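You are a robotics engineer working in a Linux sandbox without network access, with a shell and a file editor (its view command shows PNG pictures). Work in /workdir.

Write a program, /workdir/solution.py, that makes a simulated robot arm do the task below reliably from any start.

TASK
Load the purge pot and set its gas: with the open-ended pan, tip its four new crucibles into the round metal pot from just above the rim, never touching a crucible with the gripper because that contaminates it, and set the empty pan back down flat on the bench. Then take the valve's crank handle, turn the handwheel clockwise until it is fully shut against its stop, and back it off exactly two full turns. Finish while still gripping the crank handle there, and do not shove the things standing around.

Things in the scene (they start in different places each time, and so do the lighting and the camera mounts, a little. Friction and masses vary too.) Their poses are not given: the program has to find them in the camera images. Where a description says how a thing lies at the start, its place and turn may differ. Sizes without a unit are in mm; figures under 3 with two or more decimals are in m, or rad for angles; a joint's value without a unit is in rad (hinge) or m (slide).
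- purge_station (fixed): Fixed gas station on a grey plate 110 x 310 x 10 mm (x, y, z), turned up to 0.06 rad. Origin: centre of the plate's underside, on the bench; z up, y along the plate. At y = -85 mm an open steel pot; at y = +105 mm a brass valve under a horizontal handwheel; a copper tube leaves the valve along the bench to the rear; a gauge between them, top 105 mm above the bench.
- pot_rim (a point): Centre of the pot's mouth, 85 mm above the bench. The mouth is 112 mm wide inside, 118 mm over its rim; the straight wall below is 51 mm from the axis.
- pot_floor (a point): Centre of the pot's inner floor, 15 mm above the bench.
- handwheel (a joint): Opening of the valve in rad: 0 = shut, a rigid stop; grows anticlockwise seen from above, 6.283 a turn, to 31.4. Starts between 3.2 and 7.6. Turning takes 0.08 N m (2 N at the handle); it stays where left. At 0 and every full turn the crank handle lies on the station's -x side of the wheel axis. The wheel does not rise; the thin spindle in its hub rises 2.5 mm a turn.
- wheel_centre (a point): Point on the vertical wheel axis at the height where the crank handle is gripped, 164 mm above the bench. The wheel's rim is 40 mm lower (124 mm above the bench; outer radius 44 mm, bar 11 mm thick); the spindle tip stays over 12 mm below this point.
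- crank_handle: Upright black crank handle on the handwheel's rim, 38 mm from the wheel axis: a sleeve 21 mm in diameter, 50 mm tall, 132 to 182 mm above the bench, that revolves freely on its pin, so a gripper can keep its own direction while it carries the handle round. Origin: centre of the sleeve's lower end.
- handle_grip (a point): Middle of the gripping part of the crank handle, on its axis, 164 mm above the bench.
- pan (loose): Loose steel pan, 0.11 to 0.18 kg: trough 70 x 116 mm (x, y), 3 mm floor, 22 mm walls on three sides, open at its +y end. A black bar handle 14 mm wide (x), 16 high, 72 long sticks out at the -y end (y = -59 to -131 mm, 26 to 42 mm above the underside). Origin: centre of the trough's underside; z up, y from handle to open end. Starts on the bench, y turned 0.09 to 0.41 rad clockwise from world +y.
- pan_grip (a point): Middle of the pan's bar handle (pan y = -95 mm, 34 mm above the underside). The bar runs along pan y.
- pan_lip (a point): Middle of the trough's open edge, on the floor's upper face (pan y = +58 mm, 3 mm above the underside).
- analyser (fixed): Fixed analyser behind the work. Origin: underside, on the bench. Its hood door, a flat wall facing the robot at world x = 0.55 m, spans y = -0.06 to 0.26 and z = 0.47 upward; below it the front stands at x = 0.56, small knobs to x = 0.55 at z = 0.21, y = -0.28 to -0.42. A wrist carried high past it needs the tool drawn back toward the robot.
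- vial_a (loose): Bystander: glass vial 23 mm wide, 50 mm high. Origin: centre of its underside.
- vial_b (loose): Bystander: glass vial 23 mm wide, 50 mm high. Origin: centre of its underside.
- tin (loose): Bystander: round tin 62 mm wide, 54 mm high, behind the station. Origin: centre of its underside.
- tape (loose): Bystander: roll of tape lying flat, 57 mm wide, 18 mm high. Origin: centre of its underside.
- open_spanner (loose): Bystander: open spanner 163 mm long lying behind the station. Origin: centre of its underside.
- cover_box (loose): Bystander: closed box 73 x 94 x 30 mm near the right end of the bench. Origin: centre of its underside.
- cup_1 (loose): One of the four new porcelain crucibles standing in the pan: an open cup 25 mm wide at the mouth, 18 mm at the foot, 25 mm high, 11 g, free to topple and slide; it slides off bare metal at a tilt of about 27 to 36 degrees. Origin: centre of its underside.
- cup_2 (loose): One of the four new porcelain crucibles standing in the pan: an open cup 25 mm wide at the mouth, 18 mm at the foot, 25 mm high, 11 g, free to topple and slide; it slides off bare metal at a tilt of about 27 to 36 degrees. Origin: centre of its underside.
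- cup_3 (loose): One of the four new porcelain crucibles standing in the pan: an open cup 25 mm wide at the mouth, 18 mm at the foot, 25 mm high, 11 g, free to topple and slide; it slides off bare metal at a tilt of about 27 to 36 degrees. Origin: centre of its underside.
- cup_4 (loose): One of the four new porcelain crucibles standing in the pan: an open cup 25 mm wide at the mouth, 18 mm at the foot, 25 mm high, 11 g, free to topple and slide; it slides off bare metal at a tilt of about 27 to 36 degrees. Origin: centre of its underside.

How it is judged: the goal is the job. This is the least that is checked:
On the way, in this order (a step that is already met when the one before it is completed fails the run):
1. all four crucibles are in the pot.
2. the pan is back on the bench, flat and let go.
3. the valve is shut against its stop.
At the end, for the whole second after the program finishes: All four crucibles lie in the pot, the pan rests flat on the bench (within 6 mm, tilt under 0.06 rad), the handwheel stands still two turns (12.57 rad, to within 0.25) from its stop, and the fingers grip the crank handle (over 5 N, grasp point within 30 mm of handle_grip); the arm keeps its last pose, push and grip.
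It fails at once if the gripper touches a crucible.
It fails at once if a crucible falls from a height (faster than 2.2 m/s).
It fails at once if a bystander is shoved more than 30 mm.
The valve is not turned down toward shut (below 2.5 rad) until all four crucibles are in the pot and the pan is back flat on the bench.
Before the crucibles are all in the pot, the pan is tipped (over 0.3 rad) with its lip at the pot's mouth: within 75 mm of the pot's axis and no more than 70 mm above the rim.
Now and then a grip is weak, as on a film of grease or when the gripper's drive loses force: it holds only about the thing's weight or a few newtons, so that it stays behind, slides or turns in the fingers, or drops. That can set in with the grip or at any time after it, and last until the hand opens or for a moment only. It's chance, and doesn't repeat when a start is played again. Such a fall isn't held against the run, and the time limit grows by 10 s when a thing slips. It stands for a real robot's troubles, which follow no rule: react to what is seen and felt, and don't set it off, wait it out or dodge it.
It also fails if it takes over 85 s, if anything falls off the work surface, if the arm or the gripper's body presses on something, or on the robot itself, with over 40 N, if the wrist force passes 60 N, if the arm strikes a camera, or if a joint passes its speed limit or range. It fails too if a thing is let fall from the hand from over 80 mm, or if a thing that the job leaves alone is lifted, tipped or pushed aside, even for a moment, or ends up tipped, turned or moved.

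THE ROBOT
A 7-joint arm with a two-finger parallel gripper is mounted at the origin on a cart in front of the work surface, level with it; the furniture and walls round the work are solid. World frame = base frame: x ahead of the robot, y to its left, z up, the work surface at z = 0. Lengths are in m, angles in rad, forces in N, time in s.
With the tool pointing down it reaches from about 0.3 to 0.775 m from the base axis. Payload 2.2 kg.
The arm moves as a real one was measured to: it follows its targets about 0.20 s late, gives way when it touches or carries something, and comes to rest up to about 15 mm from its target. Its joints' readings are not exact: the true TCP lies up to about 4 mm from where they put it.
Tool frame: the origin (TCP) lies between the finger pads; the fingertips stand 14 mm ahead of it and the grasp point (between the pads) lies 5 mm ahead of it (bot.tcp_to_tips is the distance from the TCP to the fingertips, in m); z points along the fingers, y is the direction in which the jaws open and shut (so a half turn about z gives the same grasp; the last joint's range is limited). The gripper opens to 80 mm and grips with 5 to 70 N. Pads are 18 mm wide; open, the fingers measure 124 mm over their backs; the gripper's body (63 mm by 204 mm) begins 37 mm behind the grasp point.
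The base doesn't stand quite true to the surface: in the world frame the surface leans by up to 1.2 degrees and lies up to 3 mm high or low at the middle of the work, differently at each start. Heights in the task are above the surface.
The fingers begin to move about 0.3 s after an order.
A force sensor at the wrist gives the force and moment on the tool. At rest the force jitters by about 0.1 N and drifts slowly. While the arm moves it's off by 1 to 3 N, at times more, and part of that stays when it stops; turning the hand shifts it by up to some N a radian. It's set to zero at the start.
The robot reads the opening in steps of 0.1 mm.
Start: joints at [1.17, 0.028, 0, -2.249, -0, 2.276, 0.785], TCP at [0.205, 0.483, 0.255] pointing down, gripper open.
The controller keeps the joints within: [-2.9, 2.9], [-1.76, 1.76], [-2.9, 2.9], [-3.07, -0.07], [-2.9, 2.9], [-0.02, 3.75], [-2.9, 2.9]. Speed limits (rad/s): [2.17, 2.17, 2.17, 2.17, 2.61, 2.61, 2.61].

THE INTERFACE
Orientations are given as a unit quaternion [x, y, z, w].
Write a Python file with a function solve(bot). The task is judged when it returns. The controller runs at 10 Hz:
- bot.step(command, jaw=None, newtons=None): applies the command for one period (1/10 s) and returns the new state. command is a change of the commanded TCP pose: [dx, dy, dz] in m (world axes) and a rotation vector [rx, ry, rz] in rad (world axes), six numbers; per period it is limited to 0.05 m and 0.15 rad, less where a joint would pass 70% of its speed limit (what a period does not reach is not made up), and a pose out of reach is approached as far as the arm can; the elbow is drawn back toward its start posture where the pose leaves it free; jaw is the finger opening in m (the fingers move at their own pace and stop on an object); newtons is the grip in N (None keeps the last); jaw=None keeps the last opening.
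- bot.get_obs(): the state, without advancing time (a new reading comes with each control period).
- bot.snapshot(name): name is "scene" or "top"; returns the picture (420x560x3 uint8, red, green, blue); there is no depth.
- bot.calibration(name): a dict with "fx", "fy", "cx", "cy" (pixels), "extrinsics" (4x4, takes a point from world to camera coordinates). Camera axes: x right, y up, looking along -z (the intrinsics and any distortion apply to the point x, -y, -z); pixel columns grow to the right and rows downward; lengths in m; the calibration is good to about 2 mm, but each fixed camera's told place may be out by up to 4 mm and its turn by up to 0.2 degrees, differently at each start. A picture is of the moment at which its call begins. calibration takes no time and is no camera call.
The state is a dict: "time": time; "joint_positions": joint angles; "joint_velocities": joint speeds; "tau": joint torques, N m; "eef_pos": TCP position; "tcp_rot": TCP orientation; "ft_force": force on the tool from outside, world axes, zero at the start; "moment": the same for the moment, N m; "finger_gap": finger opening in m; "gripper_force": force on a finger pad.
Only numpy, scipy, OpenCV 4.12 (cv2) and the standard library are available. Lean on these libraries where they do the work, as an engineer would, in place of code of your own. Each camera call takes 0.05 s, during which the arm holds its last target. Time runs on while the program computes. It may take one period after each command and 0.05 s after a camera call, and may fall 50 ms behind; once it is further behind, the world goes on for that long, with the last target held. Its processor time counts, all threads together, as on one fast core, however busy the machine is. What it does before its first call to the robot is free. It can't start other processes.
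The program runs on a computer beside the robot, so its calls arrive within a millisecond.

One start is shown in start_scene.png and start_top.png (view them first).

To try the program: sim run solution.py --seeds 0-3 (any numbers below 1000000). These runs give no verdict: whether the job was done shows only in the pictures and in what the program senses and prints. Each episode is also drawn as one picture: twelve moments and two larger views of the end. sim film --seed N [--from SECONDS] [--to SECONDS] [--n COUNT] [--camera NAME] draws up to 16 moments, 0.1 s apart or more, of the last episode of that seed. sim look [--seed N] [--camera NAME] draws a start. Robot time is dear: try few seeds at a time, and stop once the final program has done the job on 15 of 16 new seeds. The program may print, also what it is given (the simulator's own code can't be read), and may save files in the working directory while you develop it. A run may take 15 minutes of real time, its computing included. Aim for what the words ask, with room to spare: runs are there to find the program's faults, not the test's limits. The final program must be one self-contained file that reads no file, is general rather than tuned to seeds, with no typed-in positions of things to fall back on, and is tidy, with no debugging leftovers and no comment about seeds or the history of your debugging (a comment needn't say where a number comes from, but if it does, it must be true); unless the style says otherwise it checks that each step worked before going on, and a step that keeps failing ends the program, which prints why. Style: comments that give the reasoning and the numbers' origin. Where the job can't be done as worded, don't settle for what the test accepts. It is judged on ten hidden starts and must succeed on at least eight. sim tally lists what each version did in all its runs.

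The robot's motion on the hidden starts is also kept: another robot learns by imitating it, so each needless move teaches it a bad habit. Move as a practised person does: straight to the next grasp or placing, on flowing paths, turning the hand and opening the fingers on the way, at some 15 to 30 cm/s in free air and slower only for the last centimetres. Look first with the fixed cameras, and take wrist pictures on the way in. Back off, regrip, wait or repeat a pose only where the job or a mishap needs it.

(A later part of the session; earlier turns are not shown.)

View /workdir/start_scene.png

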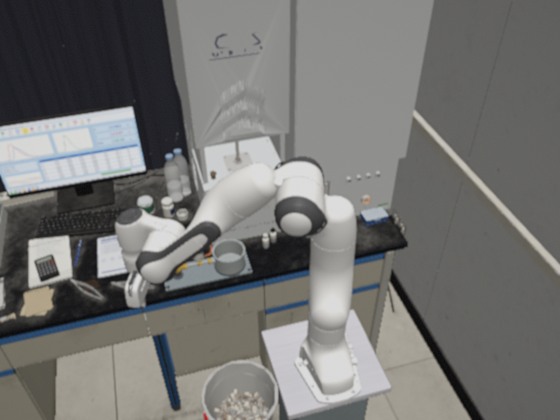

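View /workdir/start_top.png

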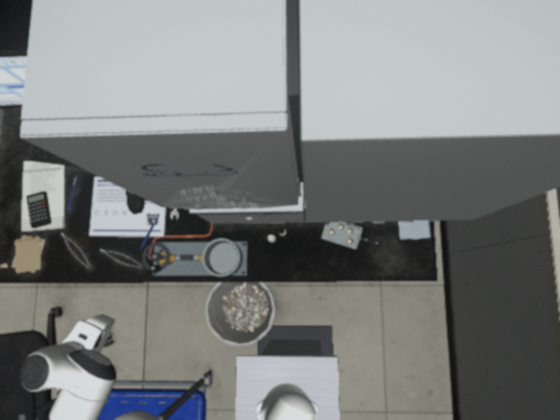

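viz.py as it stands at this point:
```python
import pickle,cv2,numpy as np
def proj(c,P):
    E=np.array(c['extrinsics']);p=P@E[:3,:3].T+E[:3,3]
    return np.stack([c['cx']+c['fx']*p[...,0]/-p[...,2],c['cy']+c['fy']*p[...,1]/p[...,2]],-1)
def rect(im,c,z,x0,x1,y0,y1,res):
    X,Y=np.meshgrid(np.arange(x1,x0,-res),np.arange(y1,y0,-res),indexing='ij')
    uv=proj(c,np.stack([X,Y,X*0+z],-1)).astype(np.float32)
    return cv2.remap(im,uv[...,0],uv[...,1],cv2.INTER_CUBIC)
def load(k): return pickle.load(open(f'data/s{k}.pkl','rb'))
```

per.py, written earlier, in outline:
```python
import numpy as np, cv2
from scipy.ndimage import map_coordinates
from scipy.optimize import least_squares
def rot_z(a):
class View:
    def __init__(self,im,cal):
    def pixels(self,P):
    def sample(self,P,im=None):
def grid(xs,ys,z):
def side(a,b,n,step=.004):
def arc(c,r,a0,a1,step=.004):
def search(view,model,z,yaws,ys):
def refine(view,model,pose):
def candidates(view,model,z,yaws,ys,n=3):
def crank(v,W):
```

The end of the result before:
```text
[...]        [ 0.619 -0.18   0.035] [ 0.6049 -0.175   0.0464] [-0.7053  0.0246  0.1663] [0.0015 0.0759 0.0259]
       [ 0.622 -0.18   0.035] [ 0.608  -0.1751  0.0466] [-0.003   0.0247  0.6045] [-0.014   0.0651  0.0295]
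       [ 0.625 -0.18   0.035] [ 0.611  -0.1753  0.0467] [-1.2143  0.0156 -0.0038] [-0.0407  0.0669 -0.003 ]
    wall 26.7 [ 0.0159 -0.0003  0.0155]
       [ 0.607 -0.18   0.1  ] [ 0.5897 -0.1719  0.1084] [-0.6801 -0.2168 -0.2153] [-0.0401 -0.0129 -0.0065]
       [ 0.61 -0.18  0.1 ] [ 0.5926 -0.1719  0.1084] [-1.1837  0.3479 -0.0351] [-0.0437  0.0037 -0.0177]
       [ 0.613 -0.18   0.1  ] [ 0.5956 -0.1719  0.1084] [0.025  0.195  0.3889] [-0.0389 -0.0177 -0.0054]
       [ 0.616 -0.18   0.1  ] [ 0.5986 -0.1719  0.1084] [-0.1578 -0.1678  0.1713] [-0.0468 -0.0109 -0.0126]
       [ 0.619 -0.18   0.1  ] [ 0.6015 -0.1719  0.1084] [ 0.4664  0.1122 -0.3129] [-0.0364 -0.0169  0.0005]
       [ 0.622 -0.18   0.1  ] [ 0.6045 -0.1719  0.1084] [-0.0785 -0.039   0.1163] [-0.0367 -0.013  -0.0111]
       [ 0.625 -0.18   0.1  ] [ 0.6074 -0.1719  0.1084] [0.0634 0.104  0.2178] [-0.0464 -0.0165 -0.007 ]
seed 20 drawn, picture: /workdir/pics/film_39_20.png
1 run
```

```bash
cd /workdir; sim film --seed 20 --from 6.5 --to 27 --n 4 --camera top; python3 -c "
from viz import *
log,pics=pickle.load(open('t1.pkl','rb')); c=load(0)['scene'][1]; ct=load(0)['top'][1]
out=[]
for i in (1,6):
  r=rect(pics[i][1],c,0.,0.35,0.8,-0.6,0.45,0.0008)[...,::-1]; r=(255*(r/255.)**0.7).astype(np.uint8).copy()
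  for y in np.arange(-.5,.45,.1): cv2.putText(r,'|%.1f'%y,(int((.45-y)/.0008),15),0,.5,(0,255,255))
  for x in np.arange(.4,.8,.05): cv2.putText(r,'_%.2f'%x,(0,int((.8-x)/.0008)),0,.5,(0,255,255))
  out.append(r)
r=rect(pics[6][0],ct,0.,0.35,0.8,-0.6,0.45,0.0008)[...,::-1]; out.append((255*(r/255.)**0.7).astype(np.uint8))
cv2.imwrite('/tmp/a.png',np.vstack(out))"
```

View /tmp/a.png

View /workdir/pics/film_39_20.png

```text
picture: /workdir/pics/part_1_20.png
```

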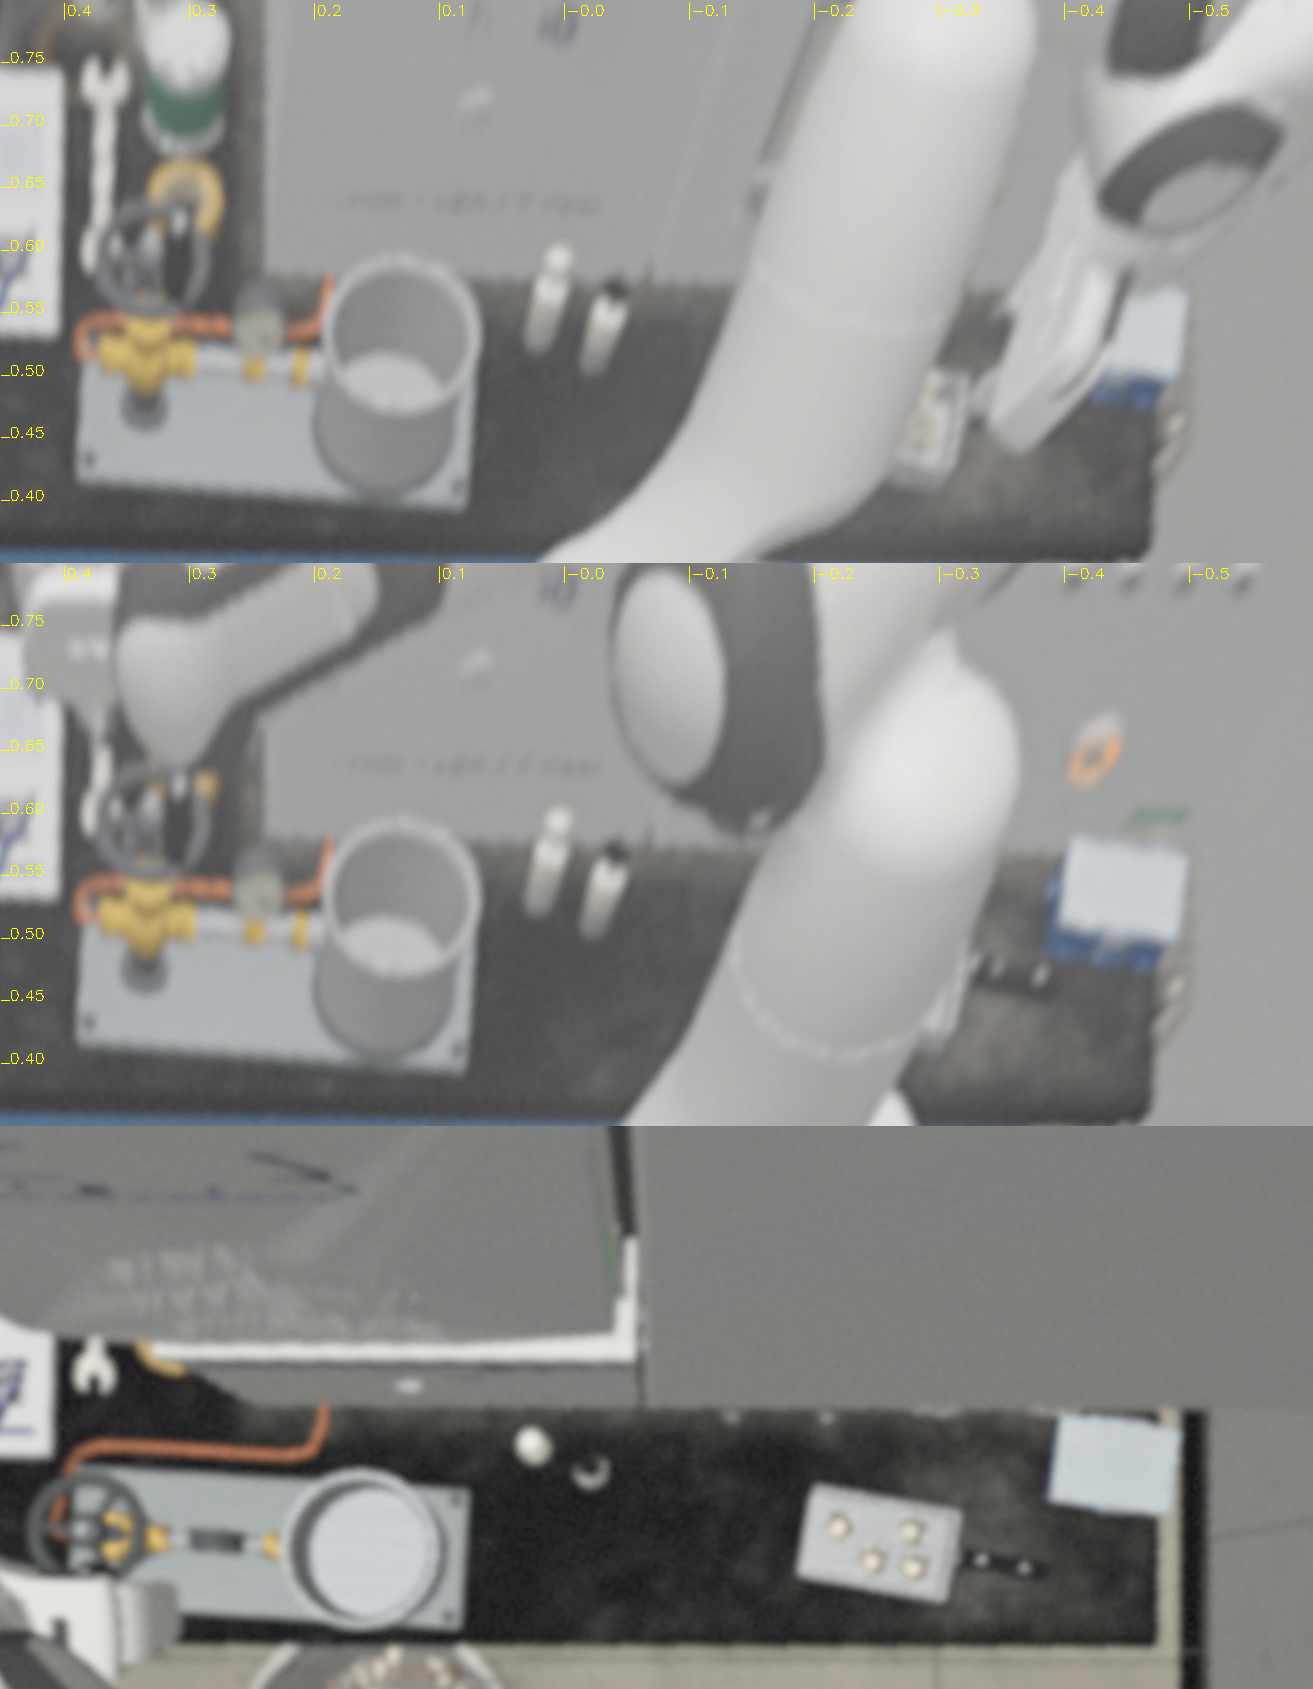

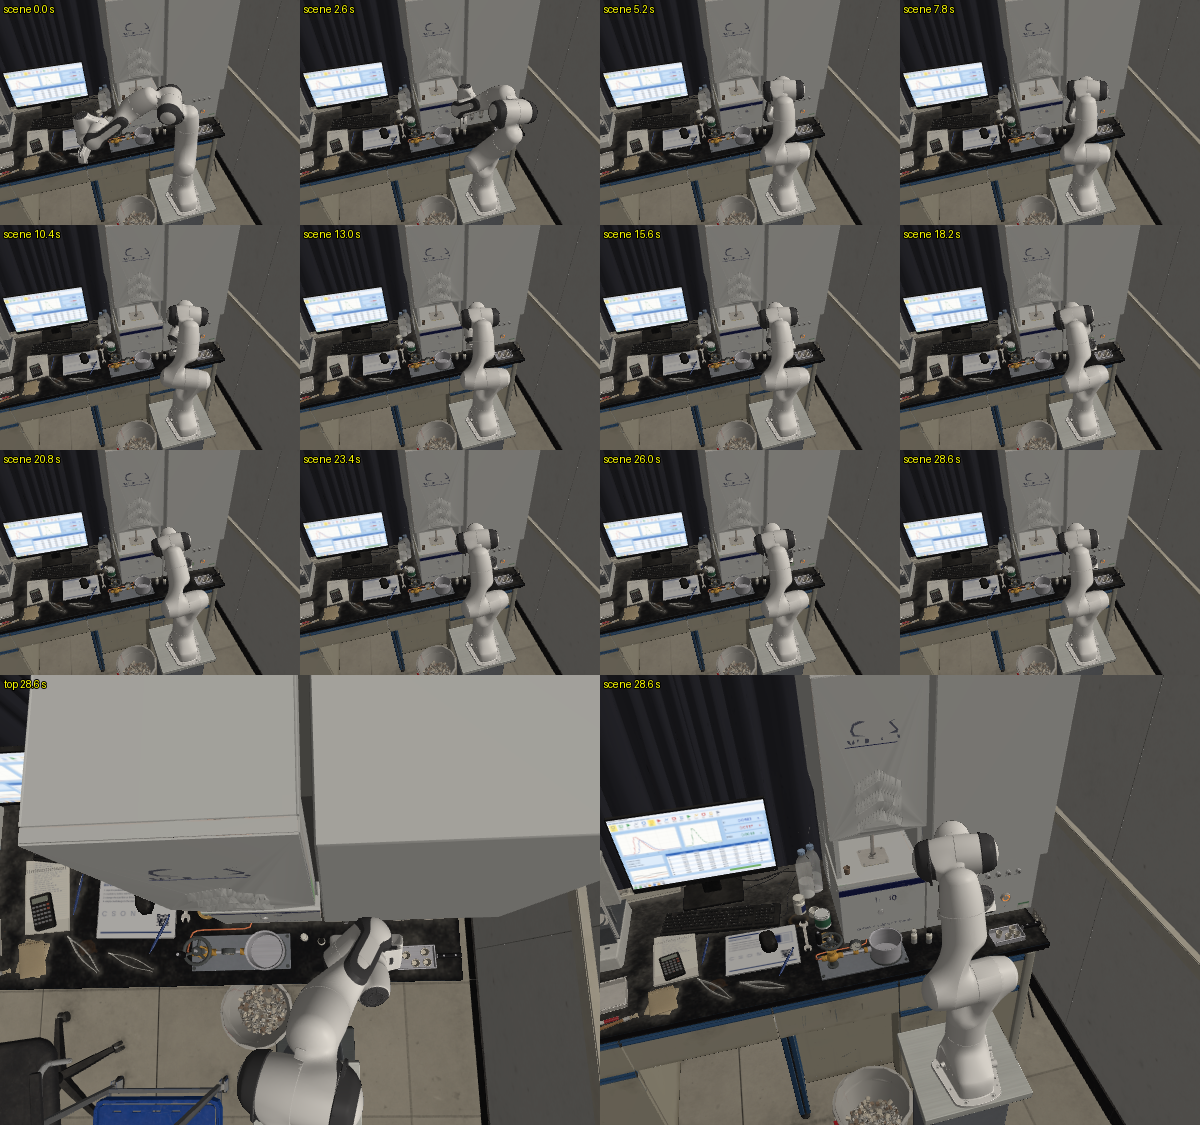

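```bash
cd /workdir; python3 -c "
from per import *; from viz import load
np.set_printoptions(precision=4,suppress=True)
acc=[]
for k in (0,1,2,3,4,6,7,8,9,10,11,12,13,15,17,18,21,23,30,31,32,34,35):
  v=View(*load(k)['top'])
  cs=candidates(v,PAN,.015,np.arange(-.9,.4,.07),(-.52,.05)); p=max([refine(v,PAN,c[1:]) for c in cs],key=lambda p:p[2])[0]
  ys=np.arange(-.15,-.05,.0005); xs=np.arange(-.02,.0201,.0005)
  im=v.sample(grid(xs,ys,.042)@rot_z(p[2]).T+[*p[:2],0]); acc.append(im)
  o=[]
  for lo,hi in ((-.125,-.095),(-.09,-.068)):
    m=im.copy(); m[:,(ys<lo)|(ys>hi)]=0; i,j=np.unravel_index(m.argmax(),m.shape); o+=[xs[i],ys[j],m.max()]
  print(k,np.array(o),np.median(im).round())
"
```

```text
0 [  0.      -0.112  103.3339   0.0005  -0.078  113.9969] 44.0
1 [ 0.     -0.1115 86.3834  0.     -0.0775 98.4094] 19.0
2 [-0.0005 -0.112  91.8391 -0.0005 -0.078  99.2809] 30.0
3 [  0.      -0.111  108.5529  -0.0005  -0.077  108.0796] 51.0
4 [ 0.001  -0.111  81.2058  0.0005 -0.077  75.7871] 18.0
6 [ 0.0005 -0.1115 78.7106  0.0005 -0.0775 91.6258] 33.0
7 [ 0.     -0.112  83.4135  0.     -0.0775 81.7756] 26.0
8 [ -0.0005  -0.111  101.9775   0.0005  -0.077  107.8793] 42.0
9 [ 0.0005 -0.112  94.0031  0.001  -0.0775 95.974 ] 22.0
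10 [  0.0005  -0.112  102.2925   0.0005  -0.078   97.2949] 46.0
11 [-0.0005 -0.111  96.6724 -0.0005 -0.077  93.3299] 36.0
12 [ -0.0005  -0.111  104.4194  -0.0005  -0.0775 100.2159] 18.0
13 [ 0.0005 -0.112  92.2898 -0.0005 -0.0775 98.8246] 31.0
15 [ -0.0005  -0.1115 112.6468  -0.0005  -0.078  107.8502] 53.0
17 [-0.0005 -0.1115 73.7563  0.     -0.0775 74.632 ] 40.0
18 [ -0.001   -0.111   91.4256  -0.001   -0.0775 100.2793] 37.0
21 [ 0.0005 -0.112  77.3434  0.0005 -0.078  76.556 ] 36.0
23 [ 0.     -0.112  99.5236  0.     -0.0775 92.7004] 46.0
30 [ -0.02    -0.125  113.3583  -0.0005  -0.077   95.8966] 29.0
31 [  0.      -0.111  111.432    0.      -0.0775 111.576 ] 44.0
32 [ 0.     -0.112  79.8828  0.     -0.078  73.4385] 19.0
34 [ 0.     -0.1115 92.251   0.     -0.0765 85.2699] 47.0
35 [ 0.0005 -0.111  81.3713  0.0005 -0.0775 79.815 ] 49.0
```

```bash
cd /workdir; cat > solution.py <<'E'
"""Tip four crucibles from the pan into the purge pot, then set the valve two turns open.

A hand pose is (x, y, z, yaw, lean): the grasp point, the heading of the hand, and how far the
wrist leans back about the jaw axis. At yaw 0 the jaws open along world x and "back" is world -y,
so a hand on the pan's handle has the pan's own yaw. Metres, radians and newtons throughout.
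"""
from collections import deque

import cv2
import numpy as np
from scipy.optimize import least_squares
from scipy.spatial.transform import Rotation

# Sizes from the task description.
POT_RIM = np.array([0, -0.085, 0.085])      # station frame
WHEEL_AXIS = np.array([0, 0.105, 0])        # station frame
CRANK_RADIUS = 0.038
CRANK_WIDTH = 0.021
BAR_WIDTH = 0.014
PAN_LIP = np.array([0, 0.058, 0.003])       # pan frame
TCP_TO_GRASP = 0.005

# The analyser's front is given as x = 0.56. The hand plans to stay short of it by more than the
# 4 mm error of the joint readings. Both cameras show it meeting the bench at x = 0.57.
HAND_LIMIT = 0.553
FRONT_FOOT = 0.570

# Leaning back 0.5 rad keeps the wrist off the analyser at the crank, and leaves it nearly upright
# when the pan is tipped. The palm then still clears the tail of the pan's handle by 9 mm.
LEAN = 0.5
PAN_GRIP = np.array([0, -0.088, 0.033])     # a little ahead of the bar's middle, for less leverage
PAN_PIVOT = np.array([0, 0.015, 0])         # what the pan turns about when its handle is pulled aside
CRANK_GRIP_Z = 0.166
FULL_TILT = 0.80                            # the crucibles slide by 36 degrees = 0.63 rad

FREE = 0.28                                 # speeds, m/s
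LOADED = 0.22
NEAR = 0.07
ATTEMPTS = 3


class Failure(Exception):
    """A step that cannot be completed; the message says why."""


def rot_z(angle):
    return Rotation.from_euler("z", angle).as_matrix()


def wrap(angle):
    return (angle + np.pi) % (2 * np.pi) - np.pi


def on_bench(place, points):
    """World position of points given in the frame of a thing that lies at place = (x, y, yaw)."""
    return np.asarray(points) @ rot_z(place[2]).T + [place[0], place[1], 0]


# ---------------------------------------------------------------------------------------- seeing

def side(start, end, normal, step=0.004):
    """Points along a straight edge, each with its outward normal."""
    points = np.linspace(start, end, int(np.linalg.norm(np.subtract(end, start)) / step) + 1)
    return np.hstack([points, np.tile(normal, (len(points), 1))])


def rim(first, last):
    """The same along the outside of the pot's rim."""
    bearing = np.arange(first, last, 0.07)
    normals = np.stack([np.cos(bearing), np.sin(bearing), 0 * bearing], 1)
    return np.hstack([POT_RIM + 0.059 * normals, normals])


# Stretches of outline that the top camera sees bright against the dark bench.
STATION_EDGES = np.vstack([
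    side((-0.055, -0.04, 0.01), (-0.055, 0.12, 0.01), (-1, 0, 0)),
    side((0.055, -0.02, 0.01), (0.055, 0.10, 0.01), (1, 0, 0)),
    side((-0.05, -0.155, 0.01), (0.05, -0.155, 0.01), (0, -1, 0), step=0.002),
    rim(-0.4, 0.4), rim(2.7, 3.5)])
PAN_EDGES = np.vstack([
    side((-0.035, -0.052, 0.022), (-0.035, 0.052, 0.022), (-1, 0, 0)),
    side((0.035, -0.052, 0.022), (0.035, 0.052, 0.022), (1, 0, 0)),
    side((-0.03, 0.058, 0.003), (0.03, 0.058, 0.003), (0, 1, 0)),
    side((-0.03, -0.058, 0.022), (-0.012, -0.058, 0.022), (0, -1, 0), step=0.002),
    side((0.012, -0.058, 0.022), (0.03, -0.058, 0.022), (0, -1, 0), step=0.002)])
# Two bright rivets on the black handle (measured in the top pictures) tell the pan from the box.
PAN_RIVETS = np.array([[0, -0.078, 0.042], [0, -0.112, 0.042]])


def grid(xs, ys, z):
    x, y = np.meshgrid(xs, ys, indexing="ij")
    return np.stack([x, y, np.full_like(x, z)], -1)


class View:
    """One picture of the top camera, read at world points."""

    def __init__(self, bot):
        self.lens = bot.calibration("top")
        self.rgb = bot.snapshot("top").astype(np.float32)
        self.grey = self.rgb.mean(2)

    def at(self, points, colour=False):
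        extrinsics = np.asarray(self.lens["extrinsics"])
        seen = points @ extrinsics[:3, :3].T + extrinsics[:3, 3]
        column = self.lens["cx"] - self.lens["fx"] * seen[..., 0] / seen[..., 2]
        row = self.lens["cy"] + self.lens["fy"] * seen[..., 1] / seen[..., 2]
        return cv2.remap(self.rgb if colour else self.grey, column.astype(np.float32),
                         row.astype(np.float32), cv2.INTER_CUBIC).clip(0, 255)

    def candidates(self, edges, yaws, y_range, count, spots=()):
        """The best rough places for an outline and its bright spots, by correlation."""
        cell = 0.003                                    # about one pixel on the bench
        xs, ys = np.arange(0.25, 0.72, cell), np.arange(*y_range, cell)
        # In the logarithm a contrast counts alike in bright and in dim light.
        plan = np.log(self.at(grid(xs, ys, 0.015)) + 20)
        plan[xs > FRONT_FOOT - cell] = plan[(xs > 0.4) & (xs < 0.55)].mean()
        ring = np.array([[1, 0, 0], [-1, 0, 0], [0, 1, 0], [0, -1, 0]]) * 0.009
        taps = [(edges[:, :3] - 0.005 * edges[:, 3:], 1), (edges[:, :3] + 0.005 * edges[:, 3:], -1)]
        for spot in spots:
            taps += [(spot[None], 0.4), (spot + ring, -0.4)]
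        scores = []
        for yaw in yaws:
            cells = [np.rint((points @ rot_z(yaw).T)[:, :2] / cell).astype(int) for points, _ in taps]
            half = np.abs(np.vstack(cells)).max(0)
            kernel = np.zeros(2 * half + 1, np.float32)
            for index, (_, weight) in zip(cells, taps):
                np.add.at(kernel, tuple((index + half).T), weight / len(index))
            scores.append(cv2.filter2D(plan, -1, kernel))
        scores = np.array(scores)
        scores[:, (xs < 0.39) | (xs > 0.60)] = -np.inf  # off the bench's free strip
        places = []
        for _ in range(count):
            turn, i, j = np.unravel_index(scores.argmax(), scores.shape)
            places.append(np.array([xs[i], ys[j], yaws[turn]]))
            scores[:, :, abs(ys - ys[j]) < 0.04] = -np.inf
        return places

    def fit(self, edges, place):
        """Refine a place on the picture's edges. Also returns the share of the outline that agrees."""
        across = np.arange(-0.008, 0.0081, 0.0005)
        place = np.array(place)
        for _ in range(3):
            points, normals = on_bench(place, edges[:, :3]), edges[:, 3:] @ rot_z(place[2]).T
            shown = points[:, 0] < FRONT_FOOT - 0.012
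            if shown.mean() < 0.25:
                return place, 0.0
            points, normals = points[shown], normals[shown]
            fall = -np.gradient(self.at(points[:, None] + across[:, None] * normals[:, None]), axis=1)
            sharp = fall.max(1) > 1.0
            peak = np.maximum(fall - 0.5 * fall.max(1, keepdims=True), 0) + 1e-9
            offset = peak @ across / peak.sum(1)
            arm = points[:, :2] - place[:2]
            turning = arm[:, 0] * normals[:, 1] - arm[:, 1] * normals[:, 0]
            # Blur makes a bright thing look wider all round; the last unknown takes that up.
            design = np.column_stack([normals[:, :2], turning, np.ones(len(arm))])
            weight = 1.0 * sharp
            for _ in range(5):
                rows = np.vstack([design * weight[:, None], [0, 0, 0, 1]])
                change = np.linalg.lstsq(rows, np.append(offset * weight, 0.0015), rcond=None)[0]
                miss = offset - design @ change
                weight = sharp / np.hypot(1, miss / 0.001)
            place += change[:3]
        return place, np.mean(sharp & (abs(miss) < 0.0015))

    def spot_contrast(self, spot):
        """How much brighter a point is than the ring 9 mm round it."""
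        bearing = np.arange(8) * np.pi / 4
        ring = 0.009 * np.stack([np.cos(bearing), np.sin(bearing), 0 * bearing], 1)
        levels = self.at(spot + np.vstack([np.zeros(3), ring])[None])[0]
        return levels[0] - np.median(levels[1:])


def find_station(view):
    rough, = view.candidates(STATION_EDGES, np.arange(-0.12, 0.13, 0.03), (-0.2, 0.6), 1)
    place, agreement = view.fit(STATION_EDGES, rough)
    if agreement < 0.6:
        raise Failure("the purge station is not to be seen")
    return place


def find_pan(view, station):
    """The pan lying flat on the bench to the right of the station, or None."""
    best, best_agreement = None, 0.7
    for rough in view.candidates(PAN_EDGES, np.arange(-1.4, 0.7, 0.06), (-0.6, station[1] - 0.15), 3,
                                 PAN_RIVETS):
        place, agreement = view.fit(PAN_EDGES, rough)
        riveted = max(view.spot_contrast(spot) for spot in on_bench(place, PAN_RIVETS)) > 20
        if riveted and agreement > best_agreement:
            best, best_agreement = place, agreement
    return best


def find_crank(view, axis):
    """Bearing of the crank handle from the wheel's axis: a bright cap on a black sleeve."""
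    bearing = np.arange(0, 2 * np.pi, 0.02)
    feet = axis + CRANK_RADIUS * np.stack([np.cos(bearing), np.sin(bearing), 0 * bearing], 1)
    sleeve = view.at(feet[:, None] + grid([-0.004, 0, 0.004], [0.0], 0.14)[:, 0]).mean(1)
    cap = view.at(feet[:, None] + [0, 0, 0.184])[:, 0]
    score = np.log(cap + 10) - 2 * np.log(sleeve + 10)
    best = score.argmax()
    if score[best] - score[abs(wrap(bearing - bearing[best])) > 0.6].max() < 0.5:
        raise Failure("the crank handle is not to be seen")
    return bearing[best]


# ---------------------------------------------------------------------------------------- moving

TOOL_DOWN = Rotation.from_euler("ZX", [np.pi / 2, np.pi])
METRIC = np.array([1, 1, 1, 0.25, 0.25])    # a radian of turning counts as 0.25 m of travel


def heading(pose):
    return Rotation.from_euler("ZX", pose[3:5])


def raised(pose, height):
    return pose + [0, 0, height, 0, 0]


def reach(pose):
    """Largest world x of the gripper's body and of the wrist above it."""
    along_x = abs(heading(pose).as_matrix()[0])
    back = heading(pose).as_matrix()[0, 2]
    body = 0.102 * along_x[0] + 0.0315 * along_x[1] + max(0.037 * back, 0.10 * back)
    wrist = 0.045 + max(0.10 * back, 0.30 * back)
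    return pose[0] + max(body, wrist)


def timed_path(start, legs, acceleration=0.6):
    """Poses 0.1 s apart from rest to rest. A leg is (end pose, speed, rounding of the corner there)."""
    corners = np.array([start] + [leg[0] for leg in legs]) * METRIC
    steps = np.diff(corners, axis=0)
    lengths = np.linalg.norm(steps, axis=1) + 1e-9
    points, limits = [corners[0]], [0.0]
    s = np.linspace(0, 1, 41)[1:, None]
    for i, (_, speed, rounding) in enumerate(legs):
        corner, entry = corners[i + 1], points[-1]
        leave, next_speed = corner, speed
        cut = 0.0
        if i + 1 < len(legs):
            cut = min(rounding, np.linalg.norm(corner - entry))
            leave = corner + steps[i + 1] * min(rounding / lengths[i + 1], 0.8)
            next_speed = legs[i + 1][1]
        bend = corner - steps[i] * cut / lengths[i]
        points += [*(entry + s * (bend - entry)),
                   *((1 - s) ** 2 * bend + 2 * s * (1 - s) * corner + s ** 2 * leave)]
        limits += [speed] * len(s) + list(speed + s[:, 0] * (next_speed - speed))
    points, limits = np.array(points), np.array(limits)
    apart = np.append(True, np.linalg.norm(np.diff(points, axis=0), axis=1) > 1e-7)
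    points, limits = points[apart], limits[apart]
    if len(points) < 3:
        return points[-1:] / METRIC
    gaps = np.linalg.norm(np.diff(points, axis=0), axis=1)
    tangents = np.diff(points, axis=0) / gaps[:, None]
    curvature = np.linalg.norm(np.diff(tangents, axis=0), axis=1) / gaps[1:] + 1e-9
    limits[1:-1] = np.minimum(limits[1:-1], np.sqrt(acceleration / curvature))
    limits[-1] = 0.0
    for i in range(1, len(points)):
        limits[i] = min(limits[i], np.sqrt(limits[i - 1] ** 2 + 2 * acceleration * gaps[i - 1]))
    for i in range(len(points) - 2, -1, -1):
        limits[i] = min(limits[i], np.sqrt(limits[i + 1] ** 2 + 2 * acceleration * gaps[i]))
    times = np.append(0, np.cumsum(2 * gaps / (limits[1:] + limits[:-1])))
    ticks = np.linspace(0, times[-1], int(np.ceil(times[-1] / 0.1)) + 1)[1:]
    return np.column_stack([np.interp(ticks, times, column) for column in points.T]) / METRIC


class Arm:
    """Follows hand poses, trimming out the several millimetres that joint friction leaves."""

    def __init__(self, bot):
        self.bot = bot
        self.read(bot.get_obs())
        self.target = self.pose.copy()
        self.recent = deque([self.target] * 3, maxlen=3)
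        self.sent = self.state["eef_pos"], Rotation.from_quat(self.state["tcp_rot"])
        self.trim = np.zeros(6)
        self.error = np.zeros(6)

    def read(self, state):
        self.state = state
        tool = Rotation.from_quat(state["tcp_rot"])
        self.turn = tool * TOOL_DOWN.inv()
        fingers = tool.apply([0, 0, 1])
        self.pose = np.append(state["eef_pos"] + TCP_TO_GRASP * fingers, self.turn.as_euler("ZXY")[:2])
        self.force = np.asarray(state["ft_force"])
        # The moment reading includes the hand's own weight: 1.53 N m if it were held out level
        # (fitted to moves with the hand empty).
        self.moment = state["moment"] - np.cross([0, 0, 1.53], fingers)
        self.gap = state["finger_gap"]

    def step(self, pose, jaw=None, newtons=None, servo=True):
        """One period. With servo off the arm is left to give way to what it touches."""
        correction = self.trim + (0.4 * self.error if servo else 0)
        tool = Rotation.from_rotvec(correction[3:]) * heading(pose) * TOOL_DOWN
        tcp = pose[:3] + correction[:3] - TCP_TO_GRASP * tool.apply([0, 0, 1])
        command = np.append(tcp - self.sent[0], (tool * self.sent[1].inv()).as_rotvec())
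        self.read(self.bot.step(command, jaw, newtons))
        self.sent, self.target = (tcp, tool), np.array(pose)
        self.recent.append(self.target)
        due = self.recent[0]                            # the arm runs two periods late
        self.error = np.append(due[:3] - self.pose[:3], (heading(due) * self.turn.inv()).as_rotvec())
        if servo:
            self.trim += 0.2 * self.error

    def follow(self, poses, jaw=None, until=None):
        """Run through poses; stops early and returns True as soon as until() holds."""
        for pose in poses:
            self.step(pose, jaw)
            if until and until():
                return True
        return False

    def move(self, legs, jaw=None, until=None):
        return self.follow(timed_path(self.target, legs), jaw, until)

    def settle(self, within=0.003):
        for _ in range(8):
            if np.linalg.norm(self.target[:3] - self.pose[:3]) < within:
                return
            self.step(self.target)

    def knocked(self):
        """Well beyond the 3 N that the force reading strays by in motion."""
        return np.linalg.norm(self.force) > 12

    def holds(self, width):
        return abs(self.gap - width) < 0.003 and self.state["gripper_force"] > 10

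    def grip(self, width, newtons):
        """Close the fingers; True if they stop on something of the given width."""
        for count in range(16):
            before = self.gap
            self.step(self.target, 0.0, newtons, servo=self.gap > width + 0.012)
            if count > 3 and abs(self.gap - before) < 0.0005 and (self.holds(width) or count > 11):
                break
        return self.holds(width)

    def release(self, width, opening):
        """Open the fingers and wait only until they have left the thing."""
        for _ in range(10):
            self.step(self.target, opening, servo=False)
            if self.gap > width + 0.004:
                return
        raise Failure("the fingers do not open")


# --------------------------------------------------------------------------------------- the pan

def pan_grasp(pan):
    return np.append(on_bench(pan, PAN_GRIP), [pan[2], LEAN])


def swung(pan, angle):
    """Where the pan lies once its handle has been pulled towards the robot through an angle."""
    yaw = pan[2] - angle
    return np.append((on_bench(pan, PAN_PIVOT) - rot_z(yaw) @ PAN_PIVOT)[:2], yaw)


def swing_needed(pan, limit):
    for angle in np.arange(0, 1.4, 0.02):
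        if reach(pan_grasp(swung(pan, angle))) <= limit:
            return angle
    raise Failure("the pan lies too far back to be gripped clear of the analyser")


def approach(arm, pose, jaw, height=0.06):
    """Sweep over the bench to above a pose and sink to it; False if the hand meets something."""
    above = raised(pose, height)
    legs = [(above, FREE, 0.04), (pose, NEAR, 0)]
    if arm.target[1] - pose[1] > 0.35:
        # From the far side of the station: stay above the crank handle until past it.
        over = arm.target + 0.55 * (above - arm.target)
        over[0], over[2] = min(0.40, pose[0]), arm.target[2] - 0.015
        legs.insert(0, (over, FREE, 0.25))
    if arm.move(legs, jaw, arm.knocked):
        return False
    return True


def hook_pose(pan, stand_off):
    """Shut fingertips behind the tail of the handle, the hand turned just enough to clear the wall."""
    point = on_bench(pan, [stand_off, -0.112, 0.034])
    # The leaning fingertips reach 12 mm beyond the grasp point.
    point[0] = min(point[0], FRONT_FOOT - 0.012)
    for yaw in np.arange(pan[2], -np.pi / 2, -0.02):
        pose = np.append(point, [yaw, LEAN])
        if reach(pose) <= HAND_LIMIT - 0.005:
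            return pose
    return np.append(point, [-np.pi / 2, LEAN])


def draw_out(arm, pan):
    """Swing the handle away from the analyser with the fingertips; returns where the pan then lies."""
    angle = swing_needed(pan, HAND_LIMIT - 0.010)
    behind = hook_pose(pan, 0.032)
    drawn = swung(pan, angle)
    end = hook_pose(drawn, 0.016)
    middle = hook_pose(swung(pan, angle / 2), 0.020)
    middle[3] = min(middle[3], (behind[3] + end[3]) / 2)
    if not approach(arm, behind, 0.0):
        return None
    arm.settle(0.004)
    if arm.move([(middle, 0.10, 0.04), (end, 0.10, 0)], until=arm.knocked):
        return None
    arm.settle(0.004)
    arm.move([(raised(end, 0.04), 0.15, 0)], jaw=0.01)
    return drawn


def take_pan(arm, pan):
    """Grip the handle; True if the fingers are on it."""
    # The far finger can pull the handle through 0.2 rad as it closes: that is 21 mm, of the 33 mm
    # between bar and open finger.
    angle = swing_needed(pan, HAND_LIMIT)
    height = 0.06
    if angle > 0.2:
        pan, angle, height = draw_out(arm, pan), 0.0, 0.035
        if pan is None:
            return False
    opening = min(0.05 + 0.2 * angle, 0.08)
    if not approach(arm, pan_grasp(swung(pan, angle)), opening, height):
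        return False
    return arm.grip(BAR_WIDTH, 70)


def lip_offset(pose):
    """From the grasp point to the pan's lip, with the pan gripped at the usual lean."""
    return heading(pose - [0, 0, 0, 0, LEAN]).apply(PAN_LIP - PAN_GRIP)


def hand_for_lip(lip):
    """Hand pose for a pose whose position is that of the pan's lip."""
    return lip - np.append(lip_offset(lip), [0, 0])


def lip_of(pose):
    return pose + np.append(lip_offset(pose), [0, 0])


def pouring_lip(pot, yaw, height, tilt):
    """Lip 25 mm short of the pot's axis: its corners are inside the mouth, with room ahead."""
    return np.append(pot + rot_z(yaw) @ [0, -0.025, height], [yaw, LEAN - tilt])


def pour(arm, pot):
    held = arm.pose.copy()
    corners = on_bench([*held[:2], held[3]], PAN_EDGES[:, :3] - PAN_GRIP)
    spot = held - [max(0, corners[:, 0].max() - 0.545), 0, 0, 0, 0]
    yaw = next(yaw for yaw in np.arange(-0.3, -1.5, -0.05)
               if reach(hand_for_lip(pouring_lip(pot, yaw, 0.01, FULL_TILT))) < HAND_LIMIT - 0.008)
    rest = lip_of(spot)
    up = rest + [0, 0, 0.10, 0, 0.12]
    arrive = pouring_lip(pot, yaw, 0.028, 0.0)
    legs = [(up, 0.15, 0.035), (arrive, LOADED, 0.03),
            (pouring_lip(pot, yaw, 0.014, 0.42), 0.18, 0.01),
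            (pouring_lip(pot, yaw, 0.010, FULL_TILT), 0.08, 0)]
    if held[0] - spot[0] > 0.005:
        legs.insert(0, (raised(rest, 0.008), 0.12, 0.015))
    arm.follow(map(hand_for_lip, timed_path(lip_of(arm.target), legs)))
    arm.follow([arm.target] * 6)
    legs = [(pouring_lip(pot, yaw, 0.035, 0.25), FREE, 0.05), (raised(rest, 0.10), FREE, 0.035),
            (raised(rest, 0.025), 0.18, 0.005), (raised(rest, -0.002), 0.05, 0)]
    arm.follow(map(hand_for_lip, timed_path(lip_of(arm.target), legs)))
    arm.settle()
    arm.release(BAR_WIDTH, 0.04)


# ------------------------------------------------------------------------------------- the valve

def radial(bearing):
    return np.array([np.cos(bearing), np.sin(bearing), 0])


def crank_pose(axis, bearing):
    return np.append(axis + CRANK_RADIUS * radial(bearing) + [0, 0, CRANK_GRIP_Z], [-np.pi / 2, LEAN])


def set_valve(arm, station, bearing):
    axis = on_bench(station, WHEEL_AXIS)
    shut = station[2] + np.pi
    bearing = shut + 5.4 + wrap(bearing - shut - 5.4)
    grasp = crank_pose(axis, bearing)
    above = grasp + [-0.03, 0, 0.06, 0, 0]
    clear = arm.target + [-0.01, 0, 0.11, 0, 0]
    near = above + [0, -0.08, 0.005, 0, 0]
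    arm.move([(clear, FREE, 0.07), (near, FREE, 0.06), (above, FREE, 0.035), (grasp, NEAR, 0)], 0.055)
    print("grip", arm.grip(CRANK_WIDTH, 50), arm.gap, arm.pose - grasp)
    centre = arm.pose[:3] - CRANK_RADIUS * radial(bearing)
    centre[2] = 0
    lead = bearing
    speed = 0

    def measure():
        off = arm.pose[:3] - centre
        return bearing + wrap(np.arctan2(off[1], off[0]) - bearing)
    for _ in range(80):
        speed = min(speed + 0.06, 0.28, 0.07 + 0.25 * max(0, lead - shut))
        lead = max(lead - speed, bearing - 1.2)
        arm.step(crank_pose(centre, lead), servo=False)
        bearing = measure()
        push = arm.force @ radial(bearing + np.pi / 2)
        if push > 7 and bearing < shut + 0.5:
            break
    print("stop", bearing - shut, lead - shut, push)
    goal = bearing + 4 * np.pi
    speed = 0
    for _ in range(90):
        speed = min(speed + 0.06, 0.28, 0.02 + 0.2 * (goal - bearing - 2.5 * speed))
        lead += max(speed, 0)
        arm.step(crank_pose(centre, lead), servo=False)
        bearing = measure()
        if bearing > goal - 0.04:
            break
    for _ in range(10):
        arm.step(arm.target, servo=False)
        print(round(measure() - goal, 3), end=" ")


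def solve(bot):
    view = View(bot)
    station = find_station(view)
    pan = find_pan(view, station)
    bearing = find_crank(view, on_bench(station, WHEEL_AXIS))
    arm = Arm(bot)
    print(station, pan, swing_needed(pan, HAND_LIMIT))
    print("take", take_pan(arm, pan), arm.gap, arm.state["time"])
    pour(arm, on_bench(station, POT_RIM))
    print("poured", arm.state["time"])
    set_valve(arm, station, bearing)
E
cat > testper.py <<'E'
import solution as S, numpy as np, time, os
from viz import load
np.set_printoptions(precision=3,suppress=True)
class B:
    def __init__(s,k): s.d=load(k)
    def calibration(s,n): return s.d[n][1]
    def snapshot(s,n): return s.d[n][0]
if __name__=='__main__':
  for k in range(36):
    v=S.View(B(k)); t=time.process_time(); st=S.find_station(v); p=S.find_pan(v,st); a=S.find_crank(v,S.on_bench(st,S.WHEEL_AXIS)); t=time.process_time()-t
    print(k,st,p,'' if p is None else (round(v.fit(S.PAN_EDGES,p)[1],2),[round(float(v.spot_contrast(q))) for q in S.on_bench(p,S.PAN_RIVETS)],round(S.swing_needed(p,S.HAND_LIMIT),2)),round(a,2),round(t,2))
E
python3 testper.py
```

```text
0 [ 0.463  0.233 -0.06 ] [ 0.465 -0.251 -0.18 ] (np.float64(1.0), [77, 70], np.float64(0.0)) 3.58 0.21
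1 [0.455 0.29  0.058] [ 0.497 -0.077 -0.222] (np.float64(1.0), [76, 65], np.float64(0.22)) 1.42 0.15
2 [ 0.471  0.212 -0.047] [ 0.449 -0.15  -0.028] (np.float64(1.0), [74, 65], np.float64(0.0)) 2.66 0.13
3 [0.48  0.218 0.003] [ 0.459 -0.231 -0.174] (np.float64(1.0), [64, 59], np.float64(0.0)) 0.5 0.18
4 [ 0.476  0.218 -0.049] [ 0.49  -0.073 -0.335] (np.float64(1.0), [50, 55], np.float64(0.06)) 2.64 0.17
5 [ 0.455  0.268 -0.028] [ 0.502 -0.278 -0.603] (np.float64(1.0), [51, 55], np.float64(0.0)) 0.26 0.2
6 [ 0.464  0.165 -0.005] [ 0.476 -0.142 -0.023] (np.float64(1.0), [63, 47], np.float64(0.24)) 4.44 0.15
7 [ 0.448  0.259 -0.033] [ 0.506 -0.133 -0.303] (np.float64(1.0), [56, 58], np.float64(0.22)) 1.38 0.17
8 [0.454 0.286 0.037] [ 0.489 -0.197 -0.555] (np.float64(1.0), [75, 63], np.float64(0.0)) 3.94 0.17
9 [0.468 0.228 0.036] [ 0.439 -0.068 -0.162] (np.float64(1.0), [66, 65], np.float64(0.0)) 3.2 0.17
10 [ 0.464  0.228 -0.037] [ 0.5   -0.166 -0.21 ] (np.float64(1.0), [65, 63], np.float64(0.26)) 2.22 0.17
11 [ 0.447  0.248 -0.057] [ 0.439 -0.194 -0.284] (np.float64(1.0), [71, 67], np.float64(0.0)) 0.62 0.18
12 [ 0.459  0.197 -0.046] [ 0.505 -0.068 -0.215] (np.float64(1.0), [73, 76], np.float64(0.3)) 1.64 0.15
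13 [ 0.485  0.218 -0.027] [ 0.48  -0.135  0.305] (np.float64(1.0), [68, 61], np.float64(0.54)) 0.34 0.16
14 [0.473 0.238 0.044] [ 0.564 -0.206 -0.543] (np.float64(1.0), [78, 73], np.float64(0.44)) 2.9 0.15
15 [ 0.468  0.187 -0.054] [ 0.437 -0.179 -0.037] (np.float64(1.0), [64, 64], np.float64(0.0)) 2.56 0.13
16 [ 0.46   0.202 -0.018] [ 0.524 -0.189 -0.515] (np.float64(0.97), [74, 62], np.float64(0.18)) 2.74 0.15
17 [ 0.472  0.202 -0.018] [ 0.481 -0.19   0.105] (np.float64(1.0), [44, 41], np.float64(0.38)) 1.0 0.16
18 [ 0.456  0.271 -0.053] [ 0.474 -0.154 -0.038] (np.float64(1.0), [71, 58], np.float64(0.2)) 4.22 0.19
19 [ 0.464  0.202 -0.055] [ 0.541 -0.2   -0.025] (np.float64(1.0), [64, 54], np.float64(0.74)) 1.4 0.15
20 [ 0.478  0.188 -0.001] [ 0.451 -0.346  0.02 ] (np.float64(0.97), [55, 58], np.float64(0.02)) 1.9 0.15
21 [ 0.469  0.218 -0.044] [ 0.464 -0.248 -0.511] (np.float64(1.0), [42, 46], np.float64(0.0)) 2.72 0.16
22 [0.502 0.166 0.022] [ 0.494 -0.256 -0.673] (np.float64(1.0), [51, 52], np.float64(0.0)) 2.04 0.14
23 [ 0.455  0.231 -0.052] [ 0.444 -0.221 -0.209] (np.float64(1.0), [61, 62], np.float64(0.0)) 2.84 0.17
24 [ 0.507  0.129 -0.005] [ 0.533 -0.133 -0.162] (np.float64(1.0), [60, 60], np.float64(0.56)) 2.66 0.14
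25 [ 0.508  0.148 -0.015] [ 0.538 -0.247 -0.531] (np.float64(1.0), [42, 42], np.float64(0.26)) 0.0 0.16
26 [0.47  0.231 0.024] [ 0.535 -0.152 -0.402] (np.float64(1.0), [58, 54], np.float64(0.34)) 3.68 0.14
27 [ 0.471  0.239 -0.025] [ 0.539 -0.183 -0.378] (np.float64(1.0), [69, 64], np.float64(0.4)) 4.08 0.17
28 [ 0.474  0.26  -0.058] [ 0.563 -0.173 -0.349] (np.float64(1.0), [75, 67], np.float64(0.6)) 0.34 0.18
29 [ 0.453  0.185 -0.023] [ 0.559 -0.211 -0.622] (np.float64(1.0), [77, 60], np.float64(0.32)) 0.62 0.13
30 [0.454 0.195 0.009] [ 0.454 -0.17  -0.521] (np.float64(1.0), [68, 76], np.float64(0.0)) 3.5 0.12
31 [ 0.507  0.117 -0.013] [ 0.477 -0.246 -0.138] (np.float64(1.0), [68, 69], np.float64(0.14)) 3.12 0.13
32 [ 0.449  0.174 -0.027] [ 0.508 -0.109 -0.19 ] (np.float64(1.0), [54, 59], np.float64(0.34)) 3.06 0.17
33 [ 0.506  0.168 -0.031] [ 0.499 -0.189 -0.418] (np.float64(1.0), [49, 43], np.float64(0.06)) 2.56 0.15
34 [0.484 0.191 0.019] [ 0.47  -0.233 -0.495] (np.float64(1.0), [44, 49], np.float64(0.0)) 2.22 0.16
35 [0.461 0.219 0.057] [ 0.474 -0.203  0.001] (np.float64(1.0), [42, 39], np.float64(0.24)) 0.52 0.15
```

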